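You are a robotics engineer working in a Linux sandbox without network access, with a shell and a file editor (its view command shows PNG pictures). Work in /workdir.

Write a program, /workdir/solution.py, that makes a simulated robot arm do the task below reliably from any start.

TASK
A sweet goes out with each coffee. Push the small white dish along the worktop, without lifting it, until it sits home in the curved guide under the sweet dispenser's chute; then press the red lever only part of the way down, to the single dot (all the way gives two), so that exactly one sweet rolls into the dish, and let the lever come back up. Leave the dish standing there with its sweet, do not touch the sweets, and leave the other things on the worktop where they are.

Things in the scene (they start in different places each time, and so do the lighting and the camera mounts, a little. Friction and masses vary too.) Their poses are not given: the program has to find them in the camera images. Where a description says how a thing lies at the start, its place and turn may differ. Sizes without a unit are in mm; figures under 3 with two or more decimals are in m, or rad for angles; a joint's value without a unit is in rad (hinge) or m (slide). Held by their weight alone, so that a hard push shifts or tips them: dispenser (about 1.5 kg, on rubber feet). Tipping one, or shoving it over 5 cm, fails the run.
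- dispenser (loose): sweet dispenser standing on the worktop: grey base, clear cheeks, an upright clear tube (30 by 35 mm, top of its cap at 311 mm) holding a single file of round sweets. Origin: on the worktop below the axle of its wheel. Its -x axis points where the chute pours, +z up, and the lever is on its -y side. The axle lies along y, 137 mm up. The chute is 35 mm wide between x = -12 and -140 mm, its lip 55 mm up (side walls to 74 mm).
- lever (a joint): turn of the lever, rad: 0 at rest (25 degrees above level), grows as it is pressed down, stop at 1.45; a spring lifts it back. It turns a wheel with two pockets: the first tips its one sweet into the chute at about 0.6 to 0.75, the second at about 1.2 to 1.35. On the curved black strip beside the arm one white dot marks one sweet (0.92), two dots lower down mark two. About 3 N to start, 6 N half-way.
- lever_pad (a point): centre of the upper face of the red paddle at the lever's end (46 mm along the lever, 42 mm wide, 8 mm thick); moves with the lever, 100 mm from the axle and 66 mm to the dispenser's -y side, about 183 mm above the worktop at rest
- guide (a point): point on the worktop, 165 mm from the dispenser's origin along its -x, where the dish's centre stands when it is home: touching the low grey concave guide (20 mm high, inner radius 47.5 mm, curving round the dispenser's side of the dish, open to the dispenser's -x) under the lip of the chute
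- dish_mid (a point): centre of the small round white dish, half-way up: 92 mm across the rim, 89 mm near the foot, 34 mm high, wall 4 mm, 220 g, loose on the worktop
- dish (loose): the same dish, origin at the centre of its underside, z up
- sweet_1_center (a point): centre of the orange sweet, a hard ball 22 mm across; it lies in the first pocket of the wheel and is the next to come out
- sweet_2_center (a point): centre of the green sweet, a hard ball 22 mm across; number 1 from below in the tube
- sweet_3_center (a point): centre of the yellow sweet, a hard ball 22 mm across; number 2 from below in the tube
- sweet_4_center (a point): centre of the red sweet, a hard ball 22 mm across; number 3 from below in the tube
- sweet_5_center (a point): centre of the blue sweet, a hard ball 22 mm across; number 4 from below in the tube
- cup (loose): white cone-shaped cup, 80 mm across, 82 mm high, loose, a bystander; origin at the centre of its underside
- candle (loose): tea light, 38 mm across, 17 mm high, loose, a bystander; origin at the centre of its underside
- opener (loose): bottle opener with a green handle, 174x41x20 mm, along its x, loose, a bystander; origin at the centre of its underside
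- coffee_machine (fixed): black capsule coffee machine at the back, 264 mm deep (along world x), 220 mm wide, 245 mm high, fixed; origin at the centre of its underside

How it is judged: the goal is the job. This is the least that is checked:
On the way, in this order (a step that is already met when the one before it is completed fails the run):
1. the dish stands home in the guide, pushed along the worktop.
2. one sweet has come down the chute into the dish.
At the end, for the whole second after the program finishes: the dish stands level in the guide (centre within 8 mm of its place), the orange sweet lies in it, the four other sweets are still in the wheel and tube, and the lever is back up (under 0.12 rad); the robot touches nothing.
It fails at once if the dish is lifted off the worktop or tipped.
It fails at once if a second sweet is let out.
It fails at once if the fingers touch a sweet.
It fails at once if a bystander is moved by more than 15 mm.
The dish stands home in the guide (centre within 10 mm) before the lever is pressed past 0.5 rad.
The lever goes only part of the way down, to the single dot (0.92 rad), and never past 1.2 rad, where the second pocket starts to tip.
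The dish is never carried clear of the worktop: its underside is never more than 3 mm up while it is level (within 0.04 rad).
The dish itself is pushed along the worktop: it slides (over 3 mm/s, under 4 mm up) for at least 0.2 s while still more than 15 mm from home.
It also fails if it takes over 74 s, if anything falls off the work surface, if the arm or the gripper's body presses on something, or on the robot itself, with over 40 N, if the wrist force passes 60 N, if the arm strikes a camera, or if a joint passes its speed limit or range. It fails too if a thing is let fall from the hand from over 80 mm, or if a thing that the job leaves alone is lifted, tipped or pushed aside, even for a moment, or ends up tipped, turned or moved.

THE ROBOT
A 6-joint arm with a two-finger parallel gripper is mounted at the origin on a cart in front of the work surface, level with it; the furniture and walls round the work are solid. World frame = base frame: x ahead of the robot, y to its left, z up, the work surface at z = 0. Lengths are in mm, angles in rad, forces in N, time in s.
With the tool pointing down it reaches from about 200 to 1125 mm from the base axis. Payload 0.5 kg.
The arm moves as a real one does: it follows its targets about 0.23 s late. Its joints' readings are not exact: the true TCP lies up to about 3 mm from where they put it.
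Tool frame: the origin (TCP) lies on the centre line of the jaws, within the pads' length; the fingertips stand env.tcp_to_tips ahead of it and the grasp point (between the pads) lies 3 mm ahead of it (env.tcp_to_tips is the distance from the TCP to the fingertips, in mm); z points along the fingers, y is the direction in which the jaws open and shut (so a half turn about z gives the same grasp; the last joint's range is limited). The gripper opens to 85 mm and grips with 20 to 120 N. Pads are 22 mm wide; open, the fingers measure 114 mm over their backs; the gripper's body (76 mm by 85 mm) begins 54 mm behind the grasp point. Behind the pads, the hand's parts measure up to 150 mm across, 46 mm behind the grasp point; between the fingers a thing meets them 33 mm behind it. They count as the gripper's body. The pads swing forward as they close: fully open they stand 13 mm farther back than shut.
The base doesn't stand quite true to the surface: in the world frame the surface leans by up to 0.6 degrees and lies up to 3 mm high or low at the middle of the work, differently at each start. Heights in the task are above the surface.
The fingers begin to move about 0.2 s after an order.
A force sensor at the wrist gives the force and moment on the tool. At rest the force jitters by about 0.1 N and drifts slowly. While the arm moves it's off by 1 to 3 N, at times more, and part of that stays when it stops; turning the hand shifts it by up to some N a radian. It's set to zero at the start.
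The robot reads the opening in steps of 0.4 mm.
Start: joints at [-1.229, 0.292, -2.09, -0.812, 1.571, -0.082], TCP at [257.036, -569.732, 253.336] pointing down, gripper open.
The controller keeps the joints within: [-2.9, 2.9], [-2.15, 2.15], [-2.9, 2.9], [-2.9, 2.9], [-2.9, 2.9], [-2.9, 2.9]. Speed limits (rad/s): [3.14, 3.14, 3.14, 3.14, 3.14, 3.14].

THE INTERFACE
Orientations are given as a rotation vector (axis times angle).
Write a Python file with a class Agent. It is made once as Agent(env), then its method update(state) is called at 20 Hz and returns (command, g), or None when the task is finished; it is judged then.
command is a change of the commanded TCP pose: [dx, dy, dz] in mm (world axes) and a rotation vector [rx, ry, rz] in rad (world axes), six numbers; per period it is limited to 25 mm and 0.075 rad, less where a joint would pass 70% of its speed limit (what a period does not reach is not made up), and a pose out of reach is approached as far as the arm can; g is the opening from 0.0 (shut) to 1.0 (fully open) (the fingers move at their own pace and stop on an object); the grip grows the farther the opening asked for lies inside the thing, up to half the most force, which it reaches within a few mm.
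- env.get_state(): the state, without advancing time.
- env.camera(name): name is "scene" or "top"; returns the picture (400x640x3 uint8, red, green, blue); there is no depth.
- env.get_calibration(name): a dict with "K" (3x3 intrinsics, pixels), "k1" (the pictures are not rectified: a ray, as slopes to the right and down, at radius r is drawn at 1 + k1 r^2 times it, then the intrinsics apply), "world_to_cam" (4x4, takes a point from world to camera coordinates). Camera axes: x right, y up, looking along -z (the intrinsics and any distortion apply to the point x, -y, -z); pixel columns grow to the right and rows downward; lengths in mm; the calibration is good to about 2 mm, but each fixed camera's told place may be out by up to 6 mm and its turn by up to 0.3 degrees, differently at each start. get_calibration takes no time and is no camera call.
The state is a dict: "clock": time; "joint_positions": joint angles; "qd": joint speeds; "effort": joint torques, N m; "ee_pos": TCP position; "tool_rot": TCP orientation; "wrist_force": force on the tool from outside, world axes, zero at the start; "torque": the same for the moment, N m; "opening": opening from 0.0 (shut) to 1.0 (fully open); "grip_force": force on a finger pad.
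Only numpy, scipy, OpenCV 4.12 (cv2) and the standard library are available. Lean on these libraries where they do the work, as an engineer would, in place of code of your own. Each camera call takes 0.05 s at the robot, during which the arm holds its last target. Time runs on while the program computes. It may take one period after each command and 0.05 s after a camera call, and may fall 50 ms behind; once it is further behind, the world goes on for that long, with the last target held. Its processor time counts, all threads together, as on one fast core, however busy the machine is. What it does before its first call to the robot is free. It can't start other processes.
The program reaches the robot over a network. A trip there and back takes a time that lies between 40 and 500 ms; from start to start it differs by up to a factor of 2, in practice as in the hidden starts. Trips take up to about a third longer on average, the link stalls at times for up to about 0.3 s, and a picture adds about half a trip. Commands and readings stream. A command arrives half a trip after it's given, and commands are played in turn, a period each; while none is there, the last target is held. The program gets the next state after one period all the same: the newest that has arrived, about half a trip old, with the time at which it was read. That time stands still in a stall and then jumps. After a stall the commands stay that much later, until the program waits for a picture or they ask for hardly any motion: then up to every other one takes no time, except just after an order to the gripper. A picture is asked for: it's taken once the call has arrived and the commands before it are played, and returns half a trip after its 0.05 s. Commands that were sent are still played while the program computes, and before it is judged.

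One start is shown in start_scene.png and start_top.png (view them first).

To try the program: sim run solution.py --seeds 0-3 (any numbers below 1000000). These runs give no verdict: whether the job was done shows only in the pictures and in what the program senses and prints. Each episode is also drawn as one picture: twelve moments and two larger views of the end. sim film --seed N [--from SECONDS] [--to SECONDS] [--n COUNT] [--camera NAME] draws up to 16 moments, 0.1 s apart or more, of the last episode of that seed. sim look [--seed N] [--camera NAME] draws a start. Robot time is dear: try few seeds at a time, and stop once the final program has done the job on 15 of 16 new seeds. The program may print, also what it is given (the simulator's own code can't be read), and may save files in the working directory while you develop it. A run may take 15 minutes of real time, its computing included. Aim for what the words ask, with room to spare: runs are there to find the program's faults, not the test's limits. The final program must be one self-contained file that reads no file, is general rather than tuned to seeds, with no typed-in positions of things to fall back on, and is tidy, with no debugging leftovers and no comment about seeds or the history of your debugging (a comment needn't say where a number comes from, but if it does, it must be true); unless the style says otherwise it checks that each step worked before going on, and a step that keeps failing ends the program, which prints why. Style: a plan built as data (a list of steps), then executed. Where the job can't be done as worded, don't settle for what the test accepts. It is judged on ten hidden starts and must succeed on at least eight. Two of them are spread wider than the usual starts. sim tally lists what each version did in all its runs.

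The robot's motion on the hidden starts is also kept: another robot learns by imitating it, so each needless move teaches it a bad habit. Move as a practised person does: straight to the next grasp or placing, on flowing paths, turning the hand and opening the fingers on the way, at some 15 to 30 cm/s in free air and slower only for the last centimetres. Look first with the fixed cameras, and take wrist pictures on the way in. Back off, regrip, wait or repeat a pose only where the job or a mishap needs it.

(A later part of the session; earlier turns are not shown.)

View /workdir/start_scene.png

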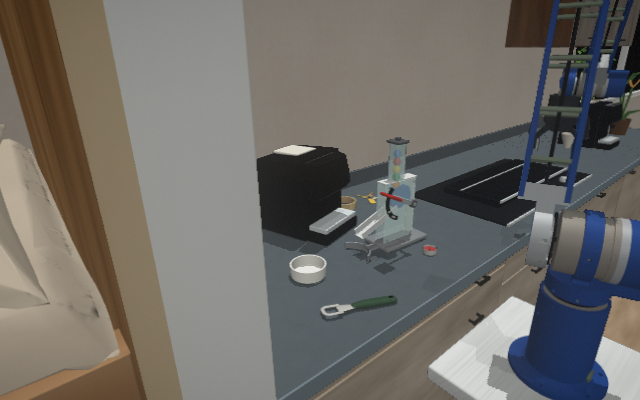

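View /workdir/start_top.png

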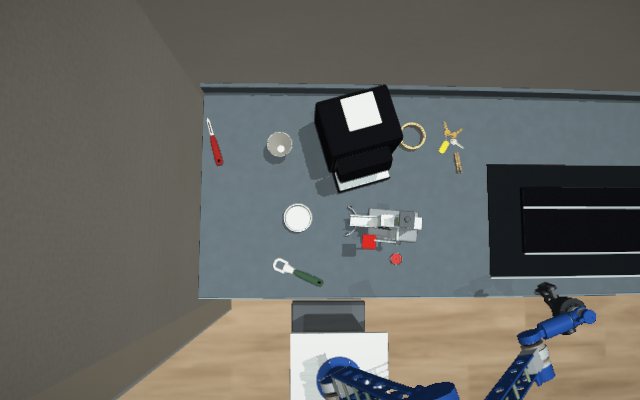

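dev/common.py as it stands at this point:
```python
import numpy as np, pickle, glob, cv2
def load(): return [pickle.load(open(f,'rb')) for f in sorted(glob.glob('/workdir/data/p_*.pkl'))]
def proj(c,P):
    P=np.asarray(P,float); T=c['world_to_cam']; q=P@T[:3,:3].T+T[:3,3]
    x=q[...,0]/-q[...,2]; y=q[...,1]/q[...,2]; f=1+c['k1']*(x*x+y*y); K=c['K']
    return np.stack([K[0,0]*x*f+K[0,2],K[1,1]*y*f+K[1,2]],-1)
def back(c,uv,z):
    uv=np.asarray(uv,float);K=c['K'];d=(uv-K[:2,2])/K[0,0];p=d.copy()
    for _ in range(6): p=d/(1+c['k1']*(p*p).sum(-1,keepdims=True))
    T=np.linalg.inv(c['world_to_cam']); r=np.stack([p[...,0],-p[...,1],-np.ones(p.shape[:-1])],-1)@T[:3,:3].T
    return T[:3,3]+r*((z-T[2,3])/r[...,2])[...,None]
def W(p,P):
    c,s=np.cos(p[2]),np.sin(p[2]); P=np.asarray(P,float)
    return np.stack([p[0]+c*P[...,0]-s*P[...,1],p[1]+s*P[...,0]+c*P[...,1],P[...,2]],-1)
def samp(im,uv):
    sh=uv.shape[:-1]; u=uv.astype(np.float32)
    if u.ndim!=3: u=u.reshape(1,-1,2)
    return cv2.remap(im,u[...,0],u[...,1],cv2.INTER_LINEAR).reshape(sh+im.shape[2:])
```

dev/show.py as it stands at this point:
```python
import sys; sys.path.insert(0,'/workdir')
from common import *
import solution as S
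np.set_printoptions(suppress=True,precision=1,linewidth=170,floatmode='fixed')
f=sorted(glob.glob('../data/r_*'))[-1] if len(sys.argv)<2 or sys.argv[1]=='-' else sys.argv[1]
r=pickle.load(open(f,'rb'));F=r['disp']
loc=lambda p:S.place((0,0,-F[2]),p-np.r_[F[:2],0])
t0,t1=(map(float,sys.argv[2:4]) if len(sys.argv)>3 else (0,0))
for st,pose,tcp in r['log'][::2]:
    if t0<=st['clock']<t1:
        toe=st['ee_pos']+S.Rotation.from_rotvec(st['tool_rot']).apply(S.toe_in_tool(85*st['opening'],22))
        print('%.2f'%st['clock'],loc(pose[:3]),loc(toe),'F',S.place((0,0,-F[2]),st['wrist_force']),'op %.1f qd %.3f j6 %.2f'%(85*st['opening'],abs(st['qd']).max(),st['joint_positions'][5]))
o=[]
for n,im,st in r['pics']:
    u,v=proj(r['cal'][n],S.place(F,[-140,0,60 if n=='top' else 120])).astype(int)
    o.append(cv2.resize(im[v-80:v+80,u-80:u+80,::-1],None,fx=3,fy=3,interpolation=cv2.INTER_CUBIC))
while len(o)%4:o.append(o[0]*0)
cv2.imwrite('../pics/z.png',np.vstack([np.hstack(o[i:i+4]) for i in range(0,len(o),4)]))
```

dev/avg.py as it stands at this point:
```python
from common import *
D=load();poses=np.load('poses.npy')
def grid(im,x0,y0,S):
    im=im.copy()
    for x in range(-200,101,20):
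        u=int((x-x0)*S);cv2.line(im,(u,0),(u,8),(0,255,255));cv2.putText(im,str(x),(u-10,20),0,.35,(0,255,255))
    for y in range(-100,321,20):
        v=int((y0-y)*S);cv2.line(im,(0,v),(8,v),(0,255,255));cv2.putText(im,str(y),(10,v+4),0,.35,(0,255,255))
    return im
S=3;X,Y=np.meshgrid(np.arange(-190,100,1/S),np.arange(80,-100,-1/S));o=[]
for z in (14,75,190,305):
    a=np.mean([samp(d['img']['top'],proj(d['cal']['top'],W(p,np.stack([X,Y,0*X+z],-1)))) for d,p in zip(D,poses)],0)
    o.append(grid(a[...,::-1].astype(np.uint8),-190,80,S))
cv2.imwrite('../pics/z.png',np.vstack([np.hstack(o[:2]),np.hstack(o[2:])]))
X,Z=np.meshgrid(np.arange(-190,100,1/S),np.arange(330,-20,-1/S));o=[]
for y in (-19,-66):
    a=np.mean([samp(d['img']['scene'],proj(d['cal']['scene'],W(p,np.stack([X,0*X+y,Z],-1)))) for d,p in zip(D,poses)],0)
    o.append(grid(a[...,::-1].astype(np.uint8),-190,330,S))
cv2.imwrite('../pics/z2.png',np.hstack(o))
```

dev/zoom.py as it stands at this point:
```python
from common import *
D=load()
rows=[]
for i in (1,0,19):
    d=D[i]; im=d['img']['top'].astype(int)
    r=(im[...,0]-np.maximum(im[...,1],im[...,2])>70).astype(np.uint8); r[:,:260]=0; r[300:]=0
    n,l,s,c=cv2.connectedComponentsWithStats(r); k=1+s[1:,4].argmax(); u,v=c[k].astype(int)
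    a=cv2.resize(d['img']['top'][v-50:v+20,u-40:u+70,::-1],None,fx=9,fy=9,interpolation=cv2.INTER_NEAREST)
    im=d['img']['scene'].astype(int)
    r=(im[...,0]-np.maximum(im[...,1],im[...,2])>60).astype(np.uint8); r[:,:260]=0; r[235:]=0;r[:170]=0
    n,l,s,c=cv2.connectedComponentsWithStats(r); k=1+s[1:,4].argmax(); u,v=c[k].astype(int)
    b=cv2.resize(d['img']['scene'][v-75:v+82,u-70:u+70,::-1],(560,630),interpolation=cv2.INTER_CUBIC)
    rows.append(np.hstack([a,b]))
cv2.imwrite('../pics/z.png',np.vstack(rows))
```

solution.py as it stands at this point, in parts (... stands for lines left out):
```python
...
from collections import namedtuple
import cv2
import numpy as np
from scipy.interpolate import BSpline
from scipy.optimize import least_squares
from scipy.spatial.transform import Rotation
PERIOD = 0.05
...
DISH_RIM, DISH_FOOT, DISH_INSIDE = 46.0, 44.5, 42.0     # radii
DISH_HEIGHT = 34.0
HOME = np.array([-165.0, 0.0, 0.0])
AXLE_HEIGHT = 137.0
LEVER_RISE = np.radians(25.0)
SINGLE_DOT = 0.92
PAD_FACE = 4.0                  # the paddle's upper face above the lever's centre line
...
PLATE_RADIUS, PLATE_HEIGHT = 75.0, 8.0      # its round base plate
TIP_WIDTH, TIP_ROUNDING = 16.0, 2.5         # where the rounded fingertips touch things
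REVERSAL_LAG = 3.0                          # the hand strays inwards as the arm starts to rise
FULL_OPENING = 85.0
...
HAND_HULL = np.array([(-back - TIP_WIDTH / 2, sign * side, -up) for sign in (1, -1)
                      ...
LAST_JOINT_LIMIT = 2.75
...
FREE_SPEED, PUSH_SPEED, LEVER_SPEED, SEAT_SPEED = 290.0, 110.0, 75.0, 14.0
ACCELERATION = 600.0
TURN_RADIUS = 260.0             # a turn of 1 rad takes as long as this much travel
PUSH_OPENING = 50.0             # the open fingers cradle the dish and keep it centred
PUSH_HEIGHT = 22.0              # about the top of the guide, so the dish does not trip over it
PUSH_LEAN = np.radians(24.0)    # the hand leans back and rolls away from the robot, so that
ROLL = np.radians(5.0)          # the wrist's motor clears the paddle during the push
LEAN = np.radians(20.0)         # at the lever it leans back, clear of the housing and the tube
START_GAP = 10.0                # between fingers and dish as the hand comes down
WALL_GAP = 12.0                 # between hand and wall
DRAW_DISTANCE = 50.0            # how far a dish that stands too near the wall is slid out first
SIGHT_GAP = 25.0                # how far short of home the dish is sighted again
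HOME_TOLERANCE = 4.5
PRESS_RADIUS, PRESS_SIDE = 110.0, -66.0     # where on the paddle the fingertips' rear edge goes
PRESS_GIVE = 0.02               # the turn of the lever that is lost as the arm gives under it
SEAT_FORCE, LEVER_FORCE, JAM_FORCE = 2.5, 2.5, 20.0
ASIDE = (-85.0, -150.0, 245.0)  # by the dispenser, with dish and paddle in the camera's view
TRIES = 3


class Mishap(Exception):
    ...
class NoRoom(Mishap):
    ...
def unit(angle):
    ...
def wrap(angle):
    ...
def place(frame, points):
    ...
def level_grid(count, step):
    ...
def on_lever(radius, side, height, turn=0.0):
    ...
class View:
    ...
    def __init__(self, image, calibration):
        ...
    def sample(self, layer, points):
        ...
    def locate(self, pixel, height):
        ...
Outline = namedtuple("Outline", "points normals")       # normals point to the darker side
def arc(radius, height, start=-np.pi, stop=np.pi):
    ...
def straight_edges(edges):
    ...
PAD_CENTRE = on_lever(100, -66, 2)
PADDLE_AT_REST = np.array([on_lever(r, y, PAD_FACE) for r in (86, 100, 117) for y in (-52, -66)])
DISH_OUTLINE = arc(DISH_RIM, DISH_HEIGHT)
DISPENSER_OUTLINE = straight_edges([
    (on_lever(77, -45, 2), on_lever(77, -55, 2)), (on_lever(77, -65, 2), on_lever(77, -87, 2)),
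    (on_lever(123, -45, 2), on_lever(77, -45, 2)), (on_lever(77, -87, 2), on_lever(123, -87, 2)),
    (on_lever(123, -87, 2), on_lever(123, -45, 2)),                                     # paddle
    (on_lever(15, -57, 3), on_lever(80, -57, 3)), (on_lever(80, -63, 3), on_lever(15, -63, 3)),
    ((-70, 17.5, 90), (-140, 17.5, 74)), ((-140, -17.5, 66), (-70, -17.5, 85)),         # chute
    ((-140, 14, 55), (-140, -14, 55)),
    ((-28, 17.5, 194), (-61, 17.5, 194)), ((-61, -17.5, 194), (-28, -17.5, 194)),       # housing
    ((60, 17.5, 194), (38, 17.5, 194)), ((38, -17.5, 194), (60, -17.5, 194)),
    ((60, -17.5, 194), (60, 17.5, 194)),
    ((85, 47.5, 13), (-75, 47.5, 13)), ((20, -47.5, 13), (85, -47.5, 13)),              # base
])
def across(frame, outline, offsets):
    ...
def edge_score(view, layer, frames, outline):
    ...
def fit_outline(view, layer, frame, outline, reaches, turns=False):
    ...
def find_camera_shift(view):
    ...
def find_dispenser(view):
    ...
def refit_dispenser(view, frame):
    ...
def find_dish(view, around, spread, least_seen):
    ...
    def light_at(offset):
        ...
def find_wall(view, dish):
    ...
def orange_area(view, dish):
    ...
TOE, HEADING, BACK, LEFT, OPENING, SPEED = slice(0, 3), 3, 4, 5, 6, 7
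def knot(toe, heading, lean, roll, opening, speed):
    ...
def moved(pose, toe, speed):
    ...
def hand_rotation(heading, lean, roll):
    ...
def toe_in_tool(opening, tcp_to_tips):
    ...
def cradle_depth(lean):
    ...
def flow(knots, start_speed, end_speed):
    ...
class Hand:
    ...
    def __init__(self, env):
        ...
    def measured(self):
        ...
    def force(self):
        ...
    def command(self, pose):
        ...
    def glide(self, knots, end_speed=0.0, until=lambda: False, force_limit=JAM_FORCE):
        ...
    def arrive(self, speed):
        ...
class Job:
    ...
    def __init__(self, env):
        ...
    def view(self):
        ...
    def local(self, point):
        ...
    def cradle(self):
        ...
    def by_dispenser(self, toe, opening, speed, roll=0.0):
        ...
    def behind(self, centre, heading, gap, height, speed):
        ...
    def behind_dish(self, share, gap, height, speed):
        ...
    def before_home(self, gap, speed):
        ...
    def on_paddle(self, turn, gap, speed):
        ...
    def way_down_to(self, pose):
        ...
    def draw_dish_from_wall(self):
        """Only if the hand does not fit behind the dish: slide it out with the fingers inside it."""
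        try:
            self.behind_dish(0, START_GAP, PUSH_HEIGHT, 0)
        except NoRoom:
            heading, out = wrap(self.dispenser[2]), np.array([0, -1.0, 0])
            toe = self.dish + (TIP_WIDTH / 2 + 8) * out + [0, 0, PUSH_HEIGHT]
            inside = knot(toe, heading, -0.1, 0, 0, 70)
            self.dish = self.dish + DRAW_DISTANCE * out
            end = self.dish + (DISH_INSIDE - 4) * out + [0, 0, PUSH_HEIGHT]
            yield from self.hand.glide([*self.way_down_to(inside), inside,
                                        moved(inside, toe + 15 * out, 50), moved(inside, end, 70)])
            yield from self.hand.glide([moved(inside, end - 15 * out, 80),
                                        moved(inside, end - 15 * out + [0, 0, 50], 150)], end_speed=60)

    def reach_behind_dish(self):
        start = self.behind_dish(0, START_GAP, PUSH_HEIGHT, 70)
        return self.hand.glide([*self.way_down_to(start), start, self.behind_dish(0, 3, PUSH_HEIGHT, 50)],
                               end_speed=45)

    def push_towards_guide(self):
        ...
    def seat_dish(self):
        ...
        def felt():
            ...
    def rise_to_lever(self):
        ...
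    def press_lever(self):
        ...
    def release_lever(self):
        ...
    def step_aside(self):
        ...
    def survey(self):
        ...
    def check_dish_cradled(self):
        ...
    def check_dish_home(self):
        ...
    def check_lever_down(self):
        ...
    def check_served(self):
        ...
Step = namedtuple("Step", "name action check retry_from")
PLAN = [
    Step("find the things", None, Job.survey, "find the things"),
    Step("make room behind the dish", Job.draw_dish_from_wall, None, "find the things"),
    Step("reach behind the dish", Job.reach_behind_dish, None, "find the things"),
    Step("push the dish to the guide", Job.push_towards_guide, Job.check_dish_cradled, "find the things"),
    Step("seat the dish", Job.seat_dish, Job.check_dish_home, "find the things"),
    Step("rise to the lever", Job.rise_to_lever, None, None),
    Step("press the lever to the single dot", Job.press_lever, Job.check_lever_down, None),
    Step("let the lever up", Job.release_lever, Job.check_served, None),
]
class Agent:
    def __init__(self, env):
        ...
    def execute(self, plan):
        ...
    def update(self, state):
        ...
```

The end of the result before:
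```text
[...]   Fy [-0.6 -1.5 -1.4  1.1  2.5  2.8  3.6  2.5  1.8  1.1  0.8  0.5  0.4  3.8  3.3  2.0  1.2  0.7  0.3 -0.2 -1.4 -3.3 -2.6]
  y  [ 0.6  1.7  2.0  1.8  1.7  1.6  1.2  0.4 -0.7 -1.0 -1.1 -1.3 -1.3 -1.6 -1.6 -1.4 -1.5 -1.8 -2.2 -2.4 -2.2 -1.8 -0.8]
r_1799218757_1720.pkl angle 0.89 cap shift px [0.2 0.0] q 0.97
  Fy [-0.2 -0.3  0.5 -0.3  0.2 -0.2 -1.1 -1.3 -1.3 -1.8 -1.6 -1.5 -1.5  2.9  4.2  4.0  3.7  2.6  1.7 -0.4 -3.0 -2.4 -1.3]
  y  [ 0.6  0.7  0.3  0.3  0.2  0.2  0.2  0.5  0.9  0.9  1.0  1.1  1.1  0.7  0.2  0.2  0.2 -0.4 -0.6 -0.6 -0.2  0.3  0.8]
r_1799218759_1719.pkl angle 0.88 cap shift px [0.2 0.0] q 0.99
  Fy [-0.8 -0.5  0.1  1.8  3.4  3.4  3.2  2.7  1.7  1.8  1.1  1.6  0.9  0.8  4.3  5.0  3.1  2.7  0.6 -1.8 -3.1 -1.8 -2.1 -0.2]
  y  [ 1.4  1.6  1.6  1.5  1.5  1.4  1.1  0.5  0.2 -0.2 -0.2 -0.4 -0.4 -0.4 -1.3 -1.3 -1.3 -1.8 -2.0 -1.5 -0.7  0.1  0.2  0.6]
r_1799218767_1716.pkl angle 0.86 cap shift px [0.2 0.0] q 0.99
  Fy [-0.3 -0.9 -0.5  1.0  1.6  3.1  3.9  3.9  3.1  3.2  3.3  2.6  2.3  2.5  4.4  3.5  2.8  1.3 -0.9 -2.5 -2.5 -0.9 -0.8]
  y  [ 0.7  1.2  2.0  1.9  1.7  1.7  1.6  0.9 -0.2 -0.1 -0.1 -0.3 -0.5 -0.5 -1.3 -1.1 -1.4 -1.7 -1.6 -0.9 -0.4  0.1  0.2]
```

```bash
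cd /workdir; python3 - <<'E'
s=open('solution.py').read()
def rep(x,y):
    global s
    assert x in s,x
    s=s.replace(x,y)
def between(a,b,y):
    global s
    i=s.index(a);j=s.index(b,i);s=s[:i]+y+s[j:]
rep("PRESS_GIVE = 0.02 ","PRESS_GIVE = 0.04 ")
between("            heading, out = wrap","    def reach_behind_dish",'''            heading, out = wrap(self.dispenser[2]), np.array([0, -1.0, 0])
            centre = self.dish + [0, 0, PUSH_HEIGHT]
            start = knot(centre + TIP_WIDTH * out, heading, 0, ROLL, 0, 70)
            end = knot(centre + (DRAW_DISTANCE + DISH_INSIDE - 2) * out, heading, 0.3, ROLL, 0, 70)
            self.dish = self.dish + DRAW_DISTANCE * out
            yield from self.hand.glide([*self.way_down_to(start), start, 0.8 * start + 0.2 * end, end])
            back = end[TOE] - 12 * out
            yield from self.hand.glide([moved(end, back, 80), moved(end, back + [0, 0, 45], 150)], end_speed=60)

''')
open('solution.py','w').write(s)
E
cd dev; python3 clear.py | cut -c1-110 | tail -16 | grep -v '\[999';python3 show.py ../data/r_1799218757_1720.pkl 5.5 8.5
```

View /workdir/pics/z.png

```text
480 75 -100 -50 [483. 379.] [19, 36, 26, 34, 34, 29, 30] machine 999 wall 20 j3 2.60 j6 2.30 rot 0.051
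600 75 -100 -50 [603. 379.] [20, 49, 33, 29, 29, 29, 30] machine 999 wall 20 j3 2.50 j6 2.21 rot 0.051
520 75 -88 -50 [460. 373.] [28, 75, 41, 26, 27, 29, 30] machine 999 wall 23 j3 2.57 j6 2.11 rot 0.050
520 75 -88 50 [559. 377.] [32, 80, 46, 26, 27, 29, 30] machine 999 wall 20 j3 2.56 j6 2.72 rot 0.050
480 75 -69 50 [419. 373.] [38, 73, 59, 36, 37, 29, 29] machine 999 wall 19 j3 2.64 j6 2.54 rot 0.051
5.52 [-245.2   -2.9   22.0] [-271.1  -11.1   22.0] F [-0.7 -0.6  0.8] op 49.8 qd 0.175 j6 1.54
5.61 [-239.5   -1.4   22.0] [-263.8   -9.3   21.2] F [-0.4 -0.1  0.1] op 49.8 qd 0.170 j6 1.55
5.71 [-234.8   -0.2   22.0] [-256.3   -7.6   20.0] F [ 0.6 -0.1 -0.0] op 49.8 qd 0.159 j6 1.57
5.81 [-230.9    0.7   22.0] [-249.4   -5.7   20.1] F [-0.2 -0.5 -0.9] op 49.8 qd 0.162 j6 1.58
5.91 [-227.8    1.5   22.0] [-243.2   -3.7   20.9] F [-0.4 -0.2 -1.0] op 49.8 qd 0.154 j6 1.60
6.18 [-223.1    0.9   22.0] [-230.8    0.6   22.9] F [-0.3 -0.3 -1.3] op 49.8 qd 0.090 j6 1.63
6.29 [-218.5    0.4   22.0] [-228.4    1.3   23.2] F [-0.2 -0.3 -1.0] op 49.8 qd 0.040 j6 1.64
6.38 [-214.2    0.0   22.0] [-226.3    1.3   23.3] F [-0.2 -0.4 -1.4] op 49.8 qd 0.057 j6 1.64
6.49 [-210.7   -0.1   22.0] [-222.7    1.2   23.3] F [-0.5  0.6 -0.9] op 49.8 qd 0.074 j6 1.64
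6.59 [-208.1   -0.1   22.0] [-218.9    2.5   24.2] F [-0.9 -0.5 -0.8] op 49.8 qd 0.085 j6 1.63
6.68 [-206.0   -0.1   22.0] [-215.3    3.6   25.1] F [-0.3 -0.2 -1.1] op 49.8 qd 0.079 j6 1.62
6.79 [-204.2   -0.1   22.0] [-211.4    3.4   25.7] F [-0.3 -0.2 -1.0] op 49.8 qd 0.067 j6 1.61
6.88 [-202.6   -0.1   22.0] [-208.6    2.6   26.0] F [ 0.0 -0.3 -0.8] op 49.8 qd 0.056 j6 1.61
6.98 [-201.1   -0.1   22.0] [-206.2    2.0   26.1] F [-0.4 -0.3 -0.2] op 49.8 qd 0.048 j6 1.60
7.08 [-199.6   -0.1   22.0] [-204.3    1.5   25.4] F [-1.5  0.1  0.7] op 49.8 qd 0.041 j6 1.60
7.18 [-202.0   -0.1   22.0] [-203.5    1.7   25.0] F [-8.6 -0.5  6.4] op 50.2 qd 0.037 j6 1.59
7.42 [-207.8   -0.1   22.7] [-202.6    1.8   25.0] F [-8.7 -0.5  6.6] op 50.2 qd 0.001 j6 1.59
7.51 [-216.7   -0.0   27.6] [-202.6    1.8   25.0] F [-8.9 -0.6  6.5] op 50.2 qd 0.001 j6 1.59
7.61 [-222.6   -0.0   37.9] [-202.6    1.8   25.0] F [-6.9 -0.4  5.7] op 50.2 qd 0.070 j6 1.59
7.71 [-224.7   -0.0   54.9] [-204.9   -0.8   23.2] F [ 0.2  0.3 -0.7] op 49.8 qd 0.235 j6 1.60
7.82 [-222.7   -2.0   75.4] [-210.8   -3.0   26.0] F [-0.2  0.1 -1.7] op 49.8 qd 0.301 j6 1.62
7.91 [-217.6   -7.1   99.7] [-215.6   -3.4   35.0] F [-0.1 -0.2 -1.5] op 49.8 qd 0.389 j6 1.63
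8.02 [-210.6  -14.2  125.1] [-218.4   -3.4   51.2] F [ 0.2 -0.1 -1.5] op 49.8 qd 0.484 j6 1.63
8.11 [-202.6  -22.3  150.7] [-218.7   -3.0   69.4] F [-0.1 -0.5 -0.7] op 48.3 qd 0.591 j6 1.63
8.21 [-193.7  -31.0  176.1] [-216.9   -6.1   91.8] F [ 0.3  0.9 -1.0] op 43.7 qd 0.676 j6 1.62
8.31 [-182.6  -39.9  200.5] [-211.6  -11.7  116.0] F [0.3 0.2 0.2] op 37.6 qd 0.731 j6 1.60
8.41 [-168.9  -48.1  221.1] [-204.4  -18.7  141.1] F [-0.4 -0.5 -1.3] op 30.3 qd 0.757 j6 1.57
```

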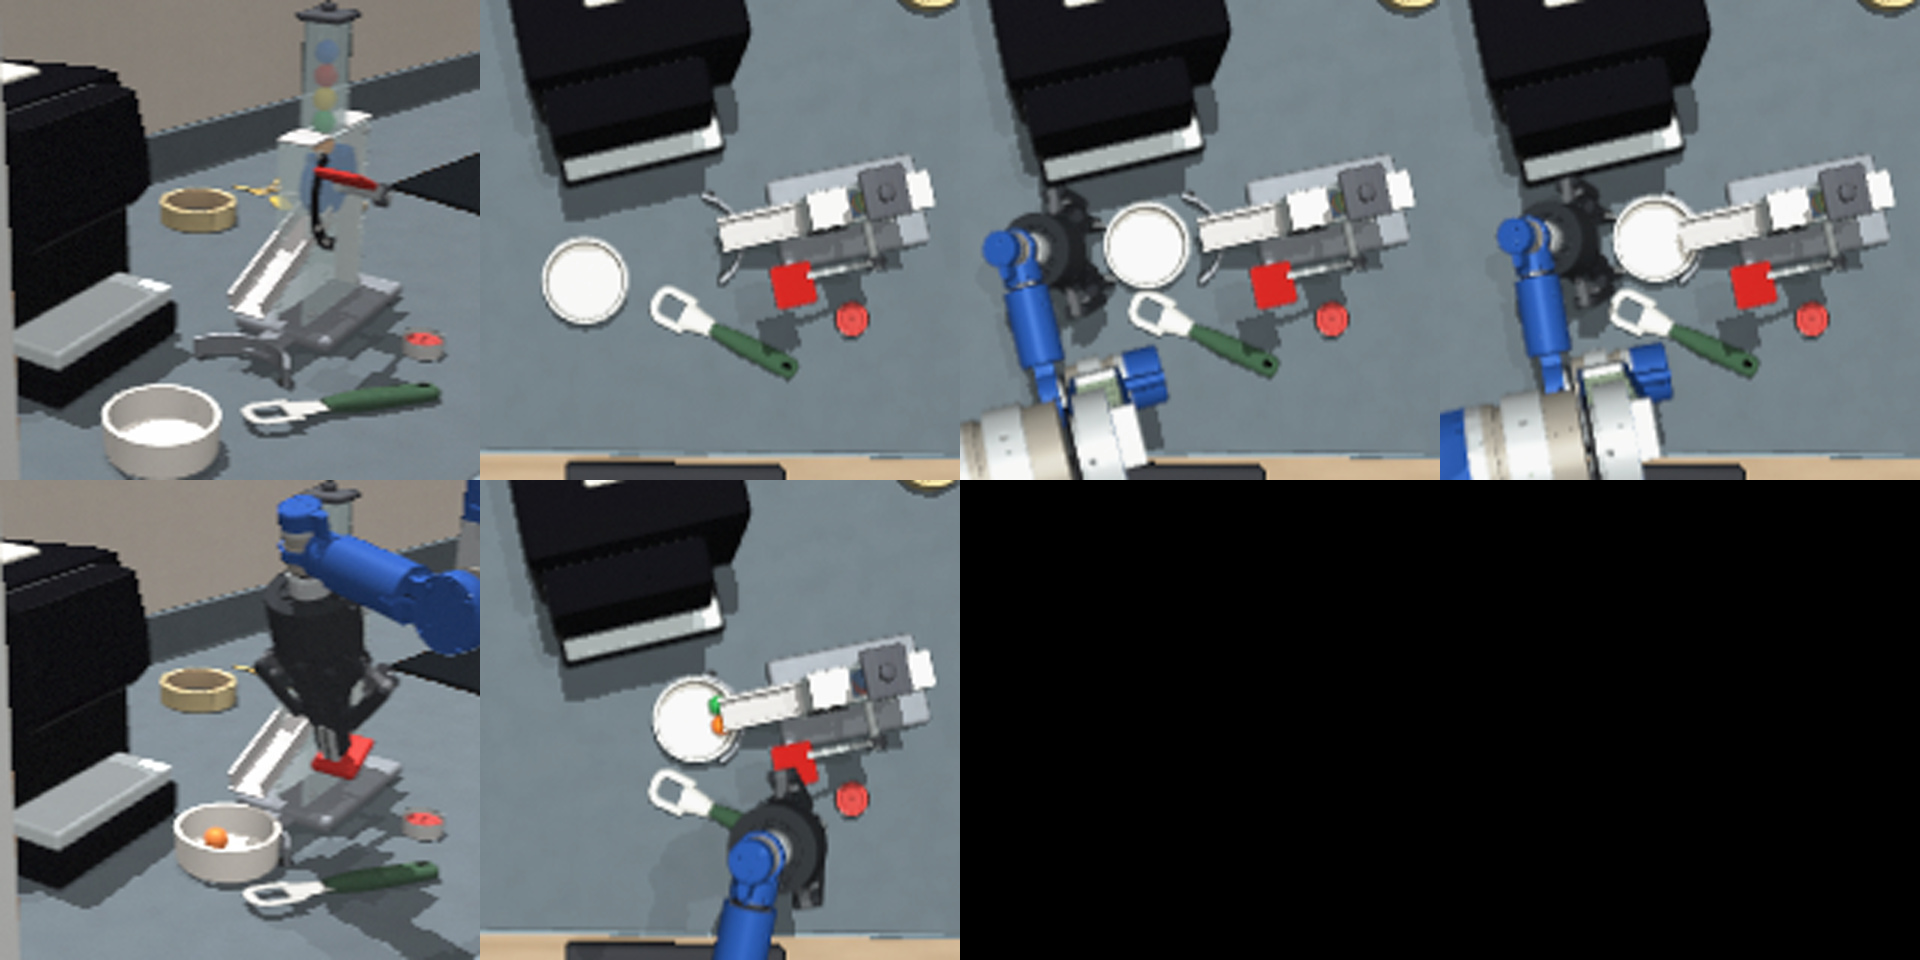

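```bash
cd /workdir; sim film --seed 9 --from 10.2 --to 14.2 --n 16; cd dev; python3 show.py ../data/r_1799218757_1720.pkl 9.3 14; cat > ends.py <<'E'
import sys; sys.path.insert(0,'/workdir')
from common import *
import solution as S
o=[]
for f in sorted(glob.glob('../data/r_*'))[-int(sys.argv[1]):]:
    r=pickle.load(open(f,'rb'));im=[p[1] for p in r['pics'] if p[0]=='top']
    u,v=proj(r['cal']['top'],S.place(r['disp'],[-160,0,20])).astype(int)
    a=im[-1][v-55:v+55,u-60:u+60,::-1];b=im[0][v-55:v+55,u-60:u+60,::-1]
    t=cv2.resize(np.vstack([a,cv2.absdiff(a,b)]),None,fx=3,fy=3,interpolation=cv2.INTER_CUBIC);cv2.putText(t,f[-8:-4],(0,14),0,.5,(0,255,255));o.append(t)
while len(o)%5:o.append(o[0]*0)
cv2.imwrite('../pics/z2.png',np.vstack([np.hstack(o[i:i+5]) for i in range(0,len(o),5)]))
E
python3 ends.py 8; ls -t ../pics | head -4
```

View /workdir/pics/z2.png

```text
picture: /workdir/pics/part_1_9.png
9.31 [-83.1 -66.0 196.1] [-92.1 -63.9 224.3] F [ 0.3 -0.5 -1.0] op 0.0 qd 0.396 j6 1.25
9.41 [-84.0 -66.0 191.1] [-87.3 -64.8 215.7] F [ 0.4 -0.2 -0.7] op 0.0 qd 0.336 j6 1.24
9.51 [-85.9 -66.0 185.8] [-85.0 -65.2 208.4] F [ 0.8 -0.3 -0.7] op 0.0 qd 0.283 j6 1.23
9.62 [-88.3 -66.0 179.7] [-84.0 -65.3 201.3] F [-0.1 -0.7  0.0] op 0.0 qd 0.232 j6 1.23
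9.72 [-90.5 -66.0 172.8] [-84.1 -65.4 195.1] F [-1.1 -1.4  2.5] op 0.0 qd 0.236 j6 1.23
9.81 [-92.3 -66.0 165.7] [-84.1 -65.3 190.0] F [-0.9 -0.3  3.6] op 0.0 qd 0.211 j6 1.23
9.91 [-93.6 -66.0 158.5] [-85.0 -65.6 183.6] F [-1.1  0.2  4.0] op -0.0 qd 0.233 j6 1.24
10.01 [-94.4 -66.0 151.2] [-87.2 -65.7 176.5] F [-2.2  0.1  3.3] op -0.0 qd 0.249 j6 1.24
10.11 [-94.8 -66.0 143.9] [-89.3 -65.7 169.3] F [ 0.5 -0.3  3.5] op -0.0 qd 0.262 j6 1.25
10.21 [-94.6 -66.0 136.6] [-90.9 -65.8 162.0] F [ 1.2 -0.1  3.4] op -0.0 qd 0.271 j6 1.25
10.32 [-94.0 -66.0 129.3] [-92.0 -65.8 154.2] F [ 2.6 -0.0  3.7] op -0.0 qd 0.283 j6 1.25
10.42 [-92.9 -66.0 122.0] [-92.5 -65.8 146.9] F [ 3.6 -0.2  3.5] op -0.0 qd 0.289 j6 1.25
10.51 [-91.3 -66.0 114.9] [-92.5 -65.8 140.3] F [ 4.3 -1.5  4.1] op 0.0 qd 0.291 j6 1.25
10.60 [-89.2 -66.0 107.8] [-92.5 -65.8 133.6] F [ 3.9 -1.2  4.8] op 0.0 qd 0.291 j6 1.25
10.71 [-86.7 -66.0 100.9] [-92.5 -65.5 125.7] F [ 3.9 -1.3  4.7] op 0.0 qd 0.290 j6 1.25
10.81 [-84.7 -66.0  95.7] [-92.3 -65.2 118.6] F [ 2.8 -1.2  5.2] op 0.0 qd 0.295 j6 1.25
10.91 [-84.4 -66.0  95.0] [-90.9 -65.0 111.6] F [ 3.6 -1.1  6.0] op 0.0 qd 0.283 j6 1.24
11.01 [-84.4 -66.0  95.0] [-88.9 -65.0 105.1] F [ 3.4 -1.8  6.7] op 0.0 qd 0.241 j6 1.24
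11.11 [-84.4 -66.0  95.0] [-87.4 -65.0 100.5] F [ 2.9 -1.5  7.7] op 0.0 qd 0.140 j6 1.24
11.21 [-84.4 -66.0  95.0] [-86.5 -64.9  98.2] F [ 3.0 -1.5  7.4] op 0.0 qd 0.068 j6 1.23
11.43 [-84.9 -65.0  97.2] [-86.6 -64.8  96.5] F [ 1.8 -1.5  7.3] op -0.0 qd 0.011 j6 1.23
11.53 [-85.9 -63.9 100.7] [-86.6 -64.8  96.4] F [ 2.2 -1.5  7.5] op -0.0 qd 0.001 j6 1.23
11.64 [-87.1 -63.3 104.8] [-86.6 -64.8  96.4] F [ 2.2 -1.7  7.5] op -0.0 qd 0.002 j6 1.23
11.73 [-88.7 -63.2 109.8] [-86.9 -65.3  95.8] F [1.9 2.9 6.6] op -0.0 qd 0.100 j6 1.23
11.83 [-90.4 -63.2 116.1] [-87.7 -65.8  96.8] F [-0.6  4.3  5.7] op -0.0 qd 0.155 j6 1.23
11.94 [-91.8 -63.2 123.2] [-89.0 -65.9  99.9] F [-1.7  4.6  4.4] op -0.0 qd 0.194 j6 1.24
12.03 [-92.9 -63.3 130.5] [-90.5 -65.9 103.9] F [-3.0  4.0  3.8] op -0.0 qd 0.229 j6 1.24
12.12 [-93.5 -63.5 138.0] [-92.1 -65.9 108.5] F [-4.9  3.7  3.2] op -0.0 qd 0.257 j6 1.24
12.12 [-93.7 -63.9 145.4] [-92.1 -65.9 108.5] F [-4.9  3.7  3.2] op -0.0 qd 0.257 j6 1.24
12.33 [-93.5 -64.5 152.8] [-95.0 -66.5 122.1] F [-4.5  2.6  3.1] op -0.0 qd 0.206 j6 1.25
12.44 [-92.8 -65.0 160.2] [-95.7 -66.7 127.6] F [-4.1  2.5  3.0] op -0.0 qd 0.231 j6 1.25
12.53 [-91.5 -65.5 167.5] [-95.9 -66.8 133.3] F [-4.0  1.2  2.5] op -0.0 qd 0.281 j6 1.25
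12.63 [-89.6 -65.9 175.0] [-95.2 -66.8 141.7] F [-4.0 -0.4  2.8] op -0.0 qd 0.278 j6 1.25
12.73 [-86.8 -66.0 183.0] [-94.6 -66.4 150.7] F [-2.2 -2.0  2.8] op 0.0 qd 0.279 j6 1.25
12.84 [-84.3 -66.0 192.7] [-93.7 -66.1 160.0] F [-1.4 -2.5  2.9] op 0.0 qd 0.274 j6 1.25
12.93 [-83.1 -66.0 204.8] [-92.0 -65.7 167.7] F [-1.1 -2.4  3.6] op 0.0 qd 0.269 j6 1.25
13.03 [-83.0 -66.2 214.4] [-89.2 -65.3 176.1] F [-1.8 -1.3  2.7] op 0.0 qd 0.290 j6 1.24
13.13 [-83.1 -71.1 222.0] [-86.1 -65.2 185.0] F [ 0.8 -1.4  2.0] op 0.0 qd 0.335 j6 1.24
13.23 [-83.4 -83.9 229.4] [-83.4 -65.1 195.1] F [ 3.4 -0.4  0.5] op -0.0 qd 0.383 j6 1.23
13.32 [ -83.9 -103.5  235.9] [-82.6 -65.7 204.1] F [ 0.4 -0.3  0.0] op 0.0 qd 0.356 j6 1.23
13.44 [ -84.4 -123.7  240.5] [-82.0 -68.3 214.8] F [-0.2 -0.1 -0.7] op 0.0 qd 0.302 j6 1.23
13.53 [ -84.7 -138.3  243.2] [-81.3 -72.6 223.9] F [-0.3  0.2 -0.2] op 0.0 qd 0.359 j6 1.22
13.62 [ -84.9 -147.0  244.6] [-80.6 -81.7 232.7] F [-0.1  0.9 -0.3] op 0.0 qd 0.431 j6 1.21
13.74 [ -85.0 -150.0  245.0] [ -80.9 -101.2  240.2] F [-0.1  0.2 -0.6] op 0.0 qd 0.440 j6 1.19
z2.png
z.png
part_1_9.png
film_32_19.png
```

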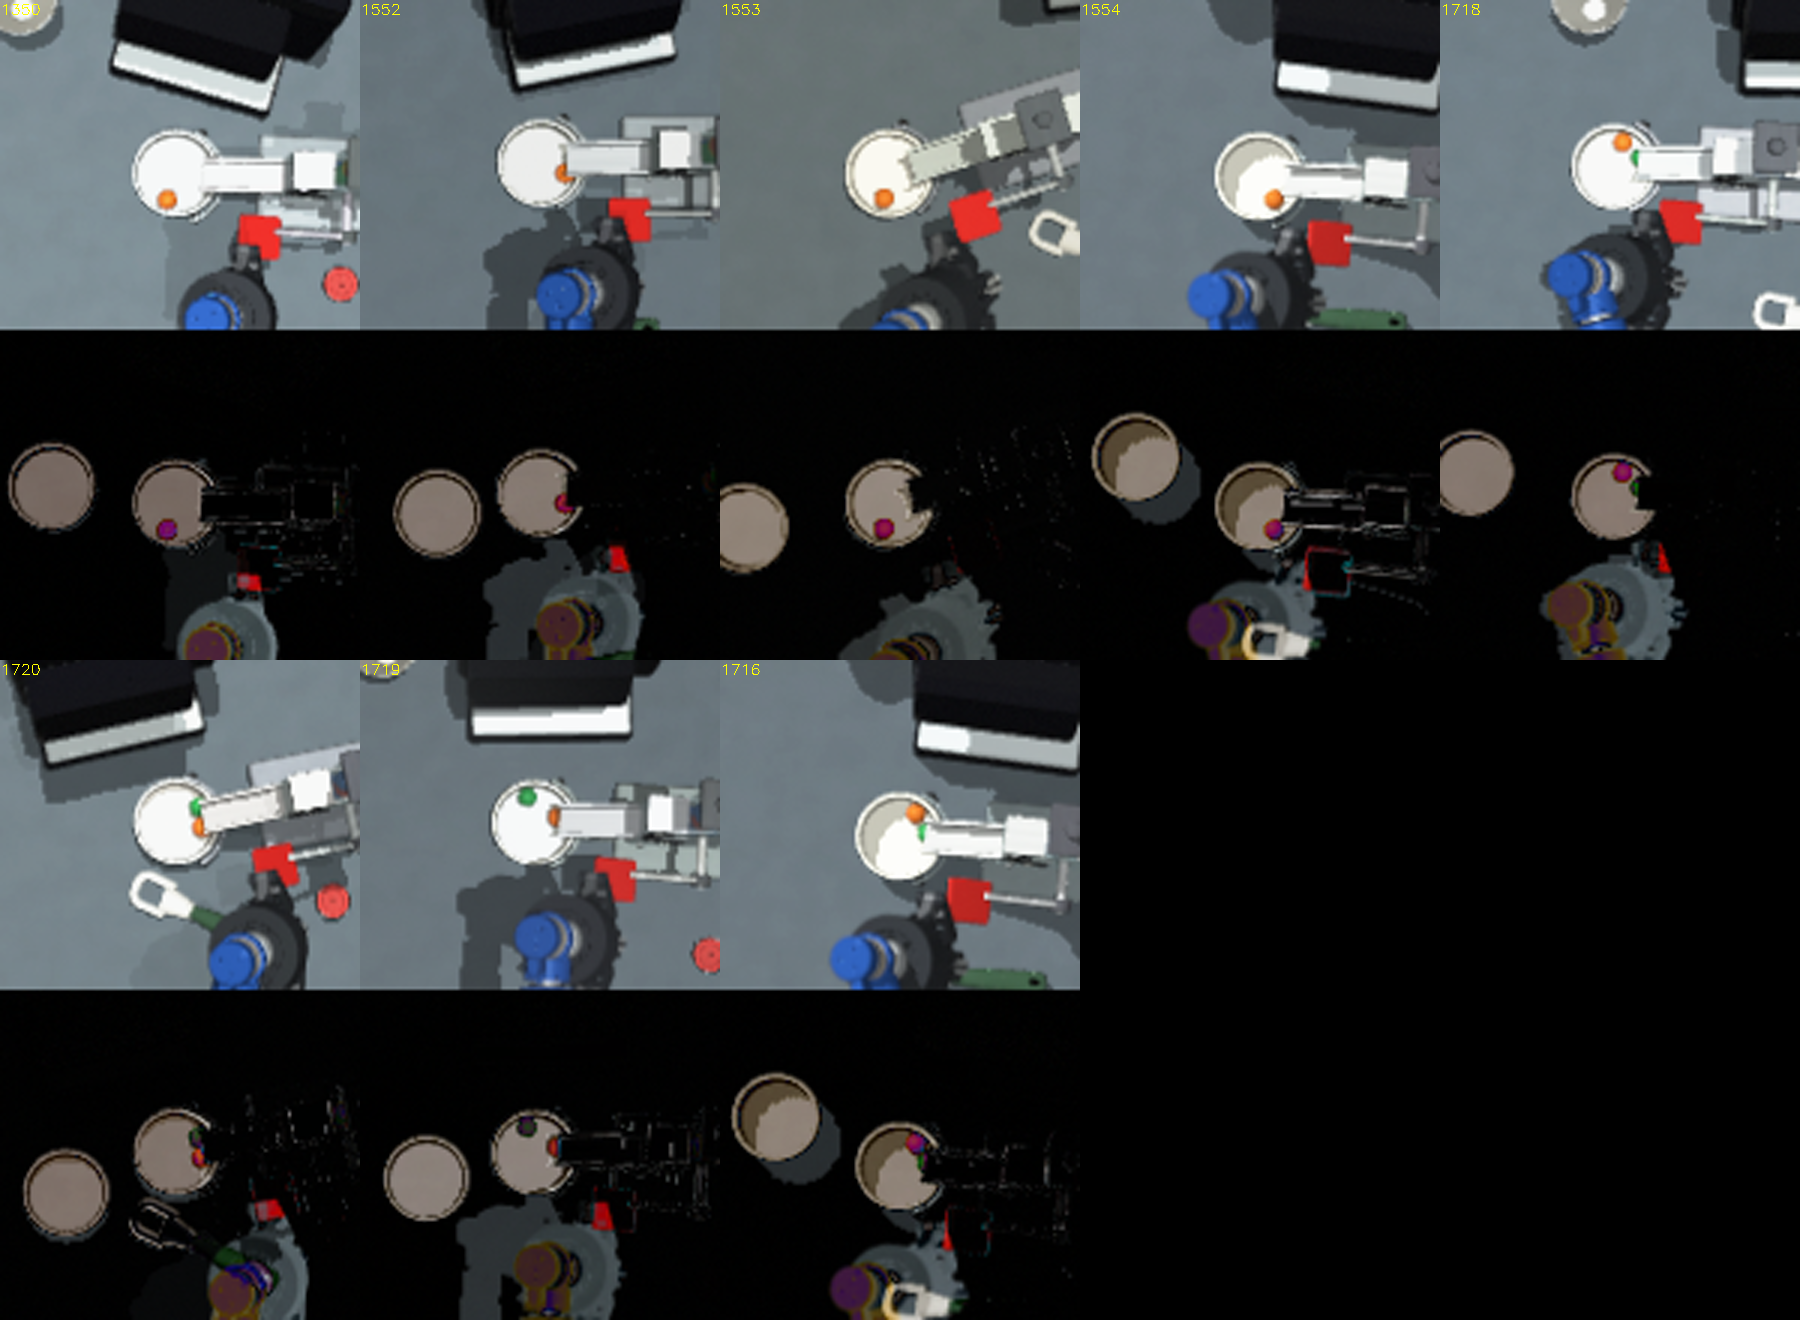

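View /workdir/pics/part_1_9.png

```bash
cd /workdir/dev; cat > whl.py <<'E'
import sys; sys.path.insert(0,'/workdir')
from common import *
import solution as S
o=[]
for f in sorted(glob.glob('../data/r_*'))[-8:]:
    r=pickle.load(open(f,'rb'));im=[p[1] for p in r['pics'] if p[0]=='scene'];k=0 if f.endswith('1350.pkl') else 1
    u,v=proj(r['cal']['scene'],S.place(r['disp'],[-50,-20,160])).astype(int)
    t=cv2.resize(im[k][v-55:v+55,u-40:u+40,::-1],None,fx=6,fy=6,interpolation=cv2.INTER_CUBIC);cv2.putText(t,f[-8:-4],(0,14),0,.5,(0,255,255));o.append(t)
cv2.imwrite('../pics/z.png',np.vstack([np.hstack(o[i:i+4]) for i in range(0,len(o),4)]))
E
python3 whl.py
```

View /workdir/pics/z.png

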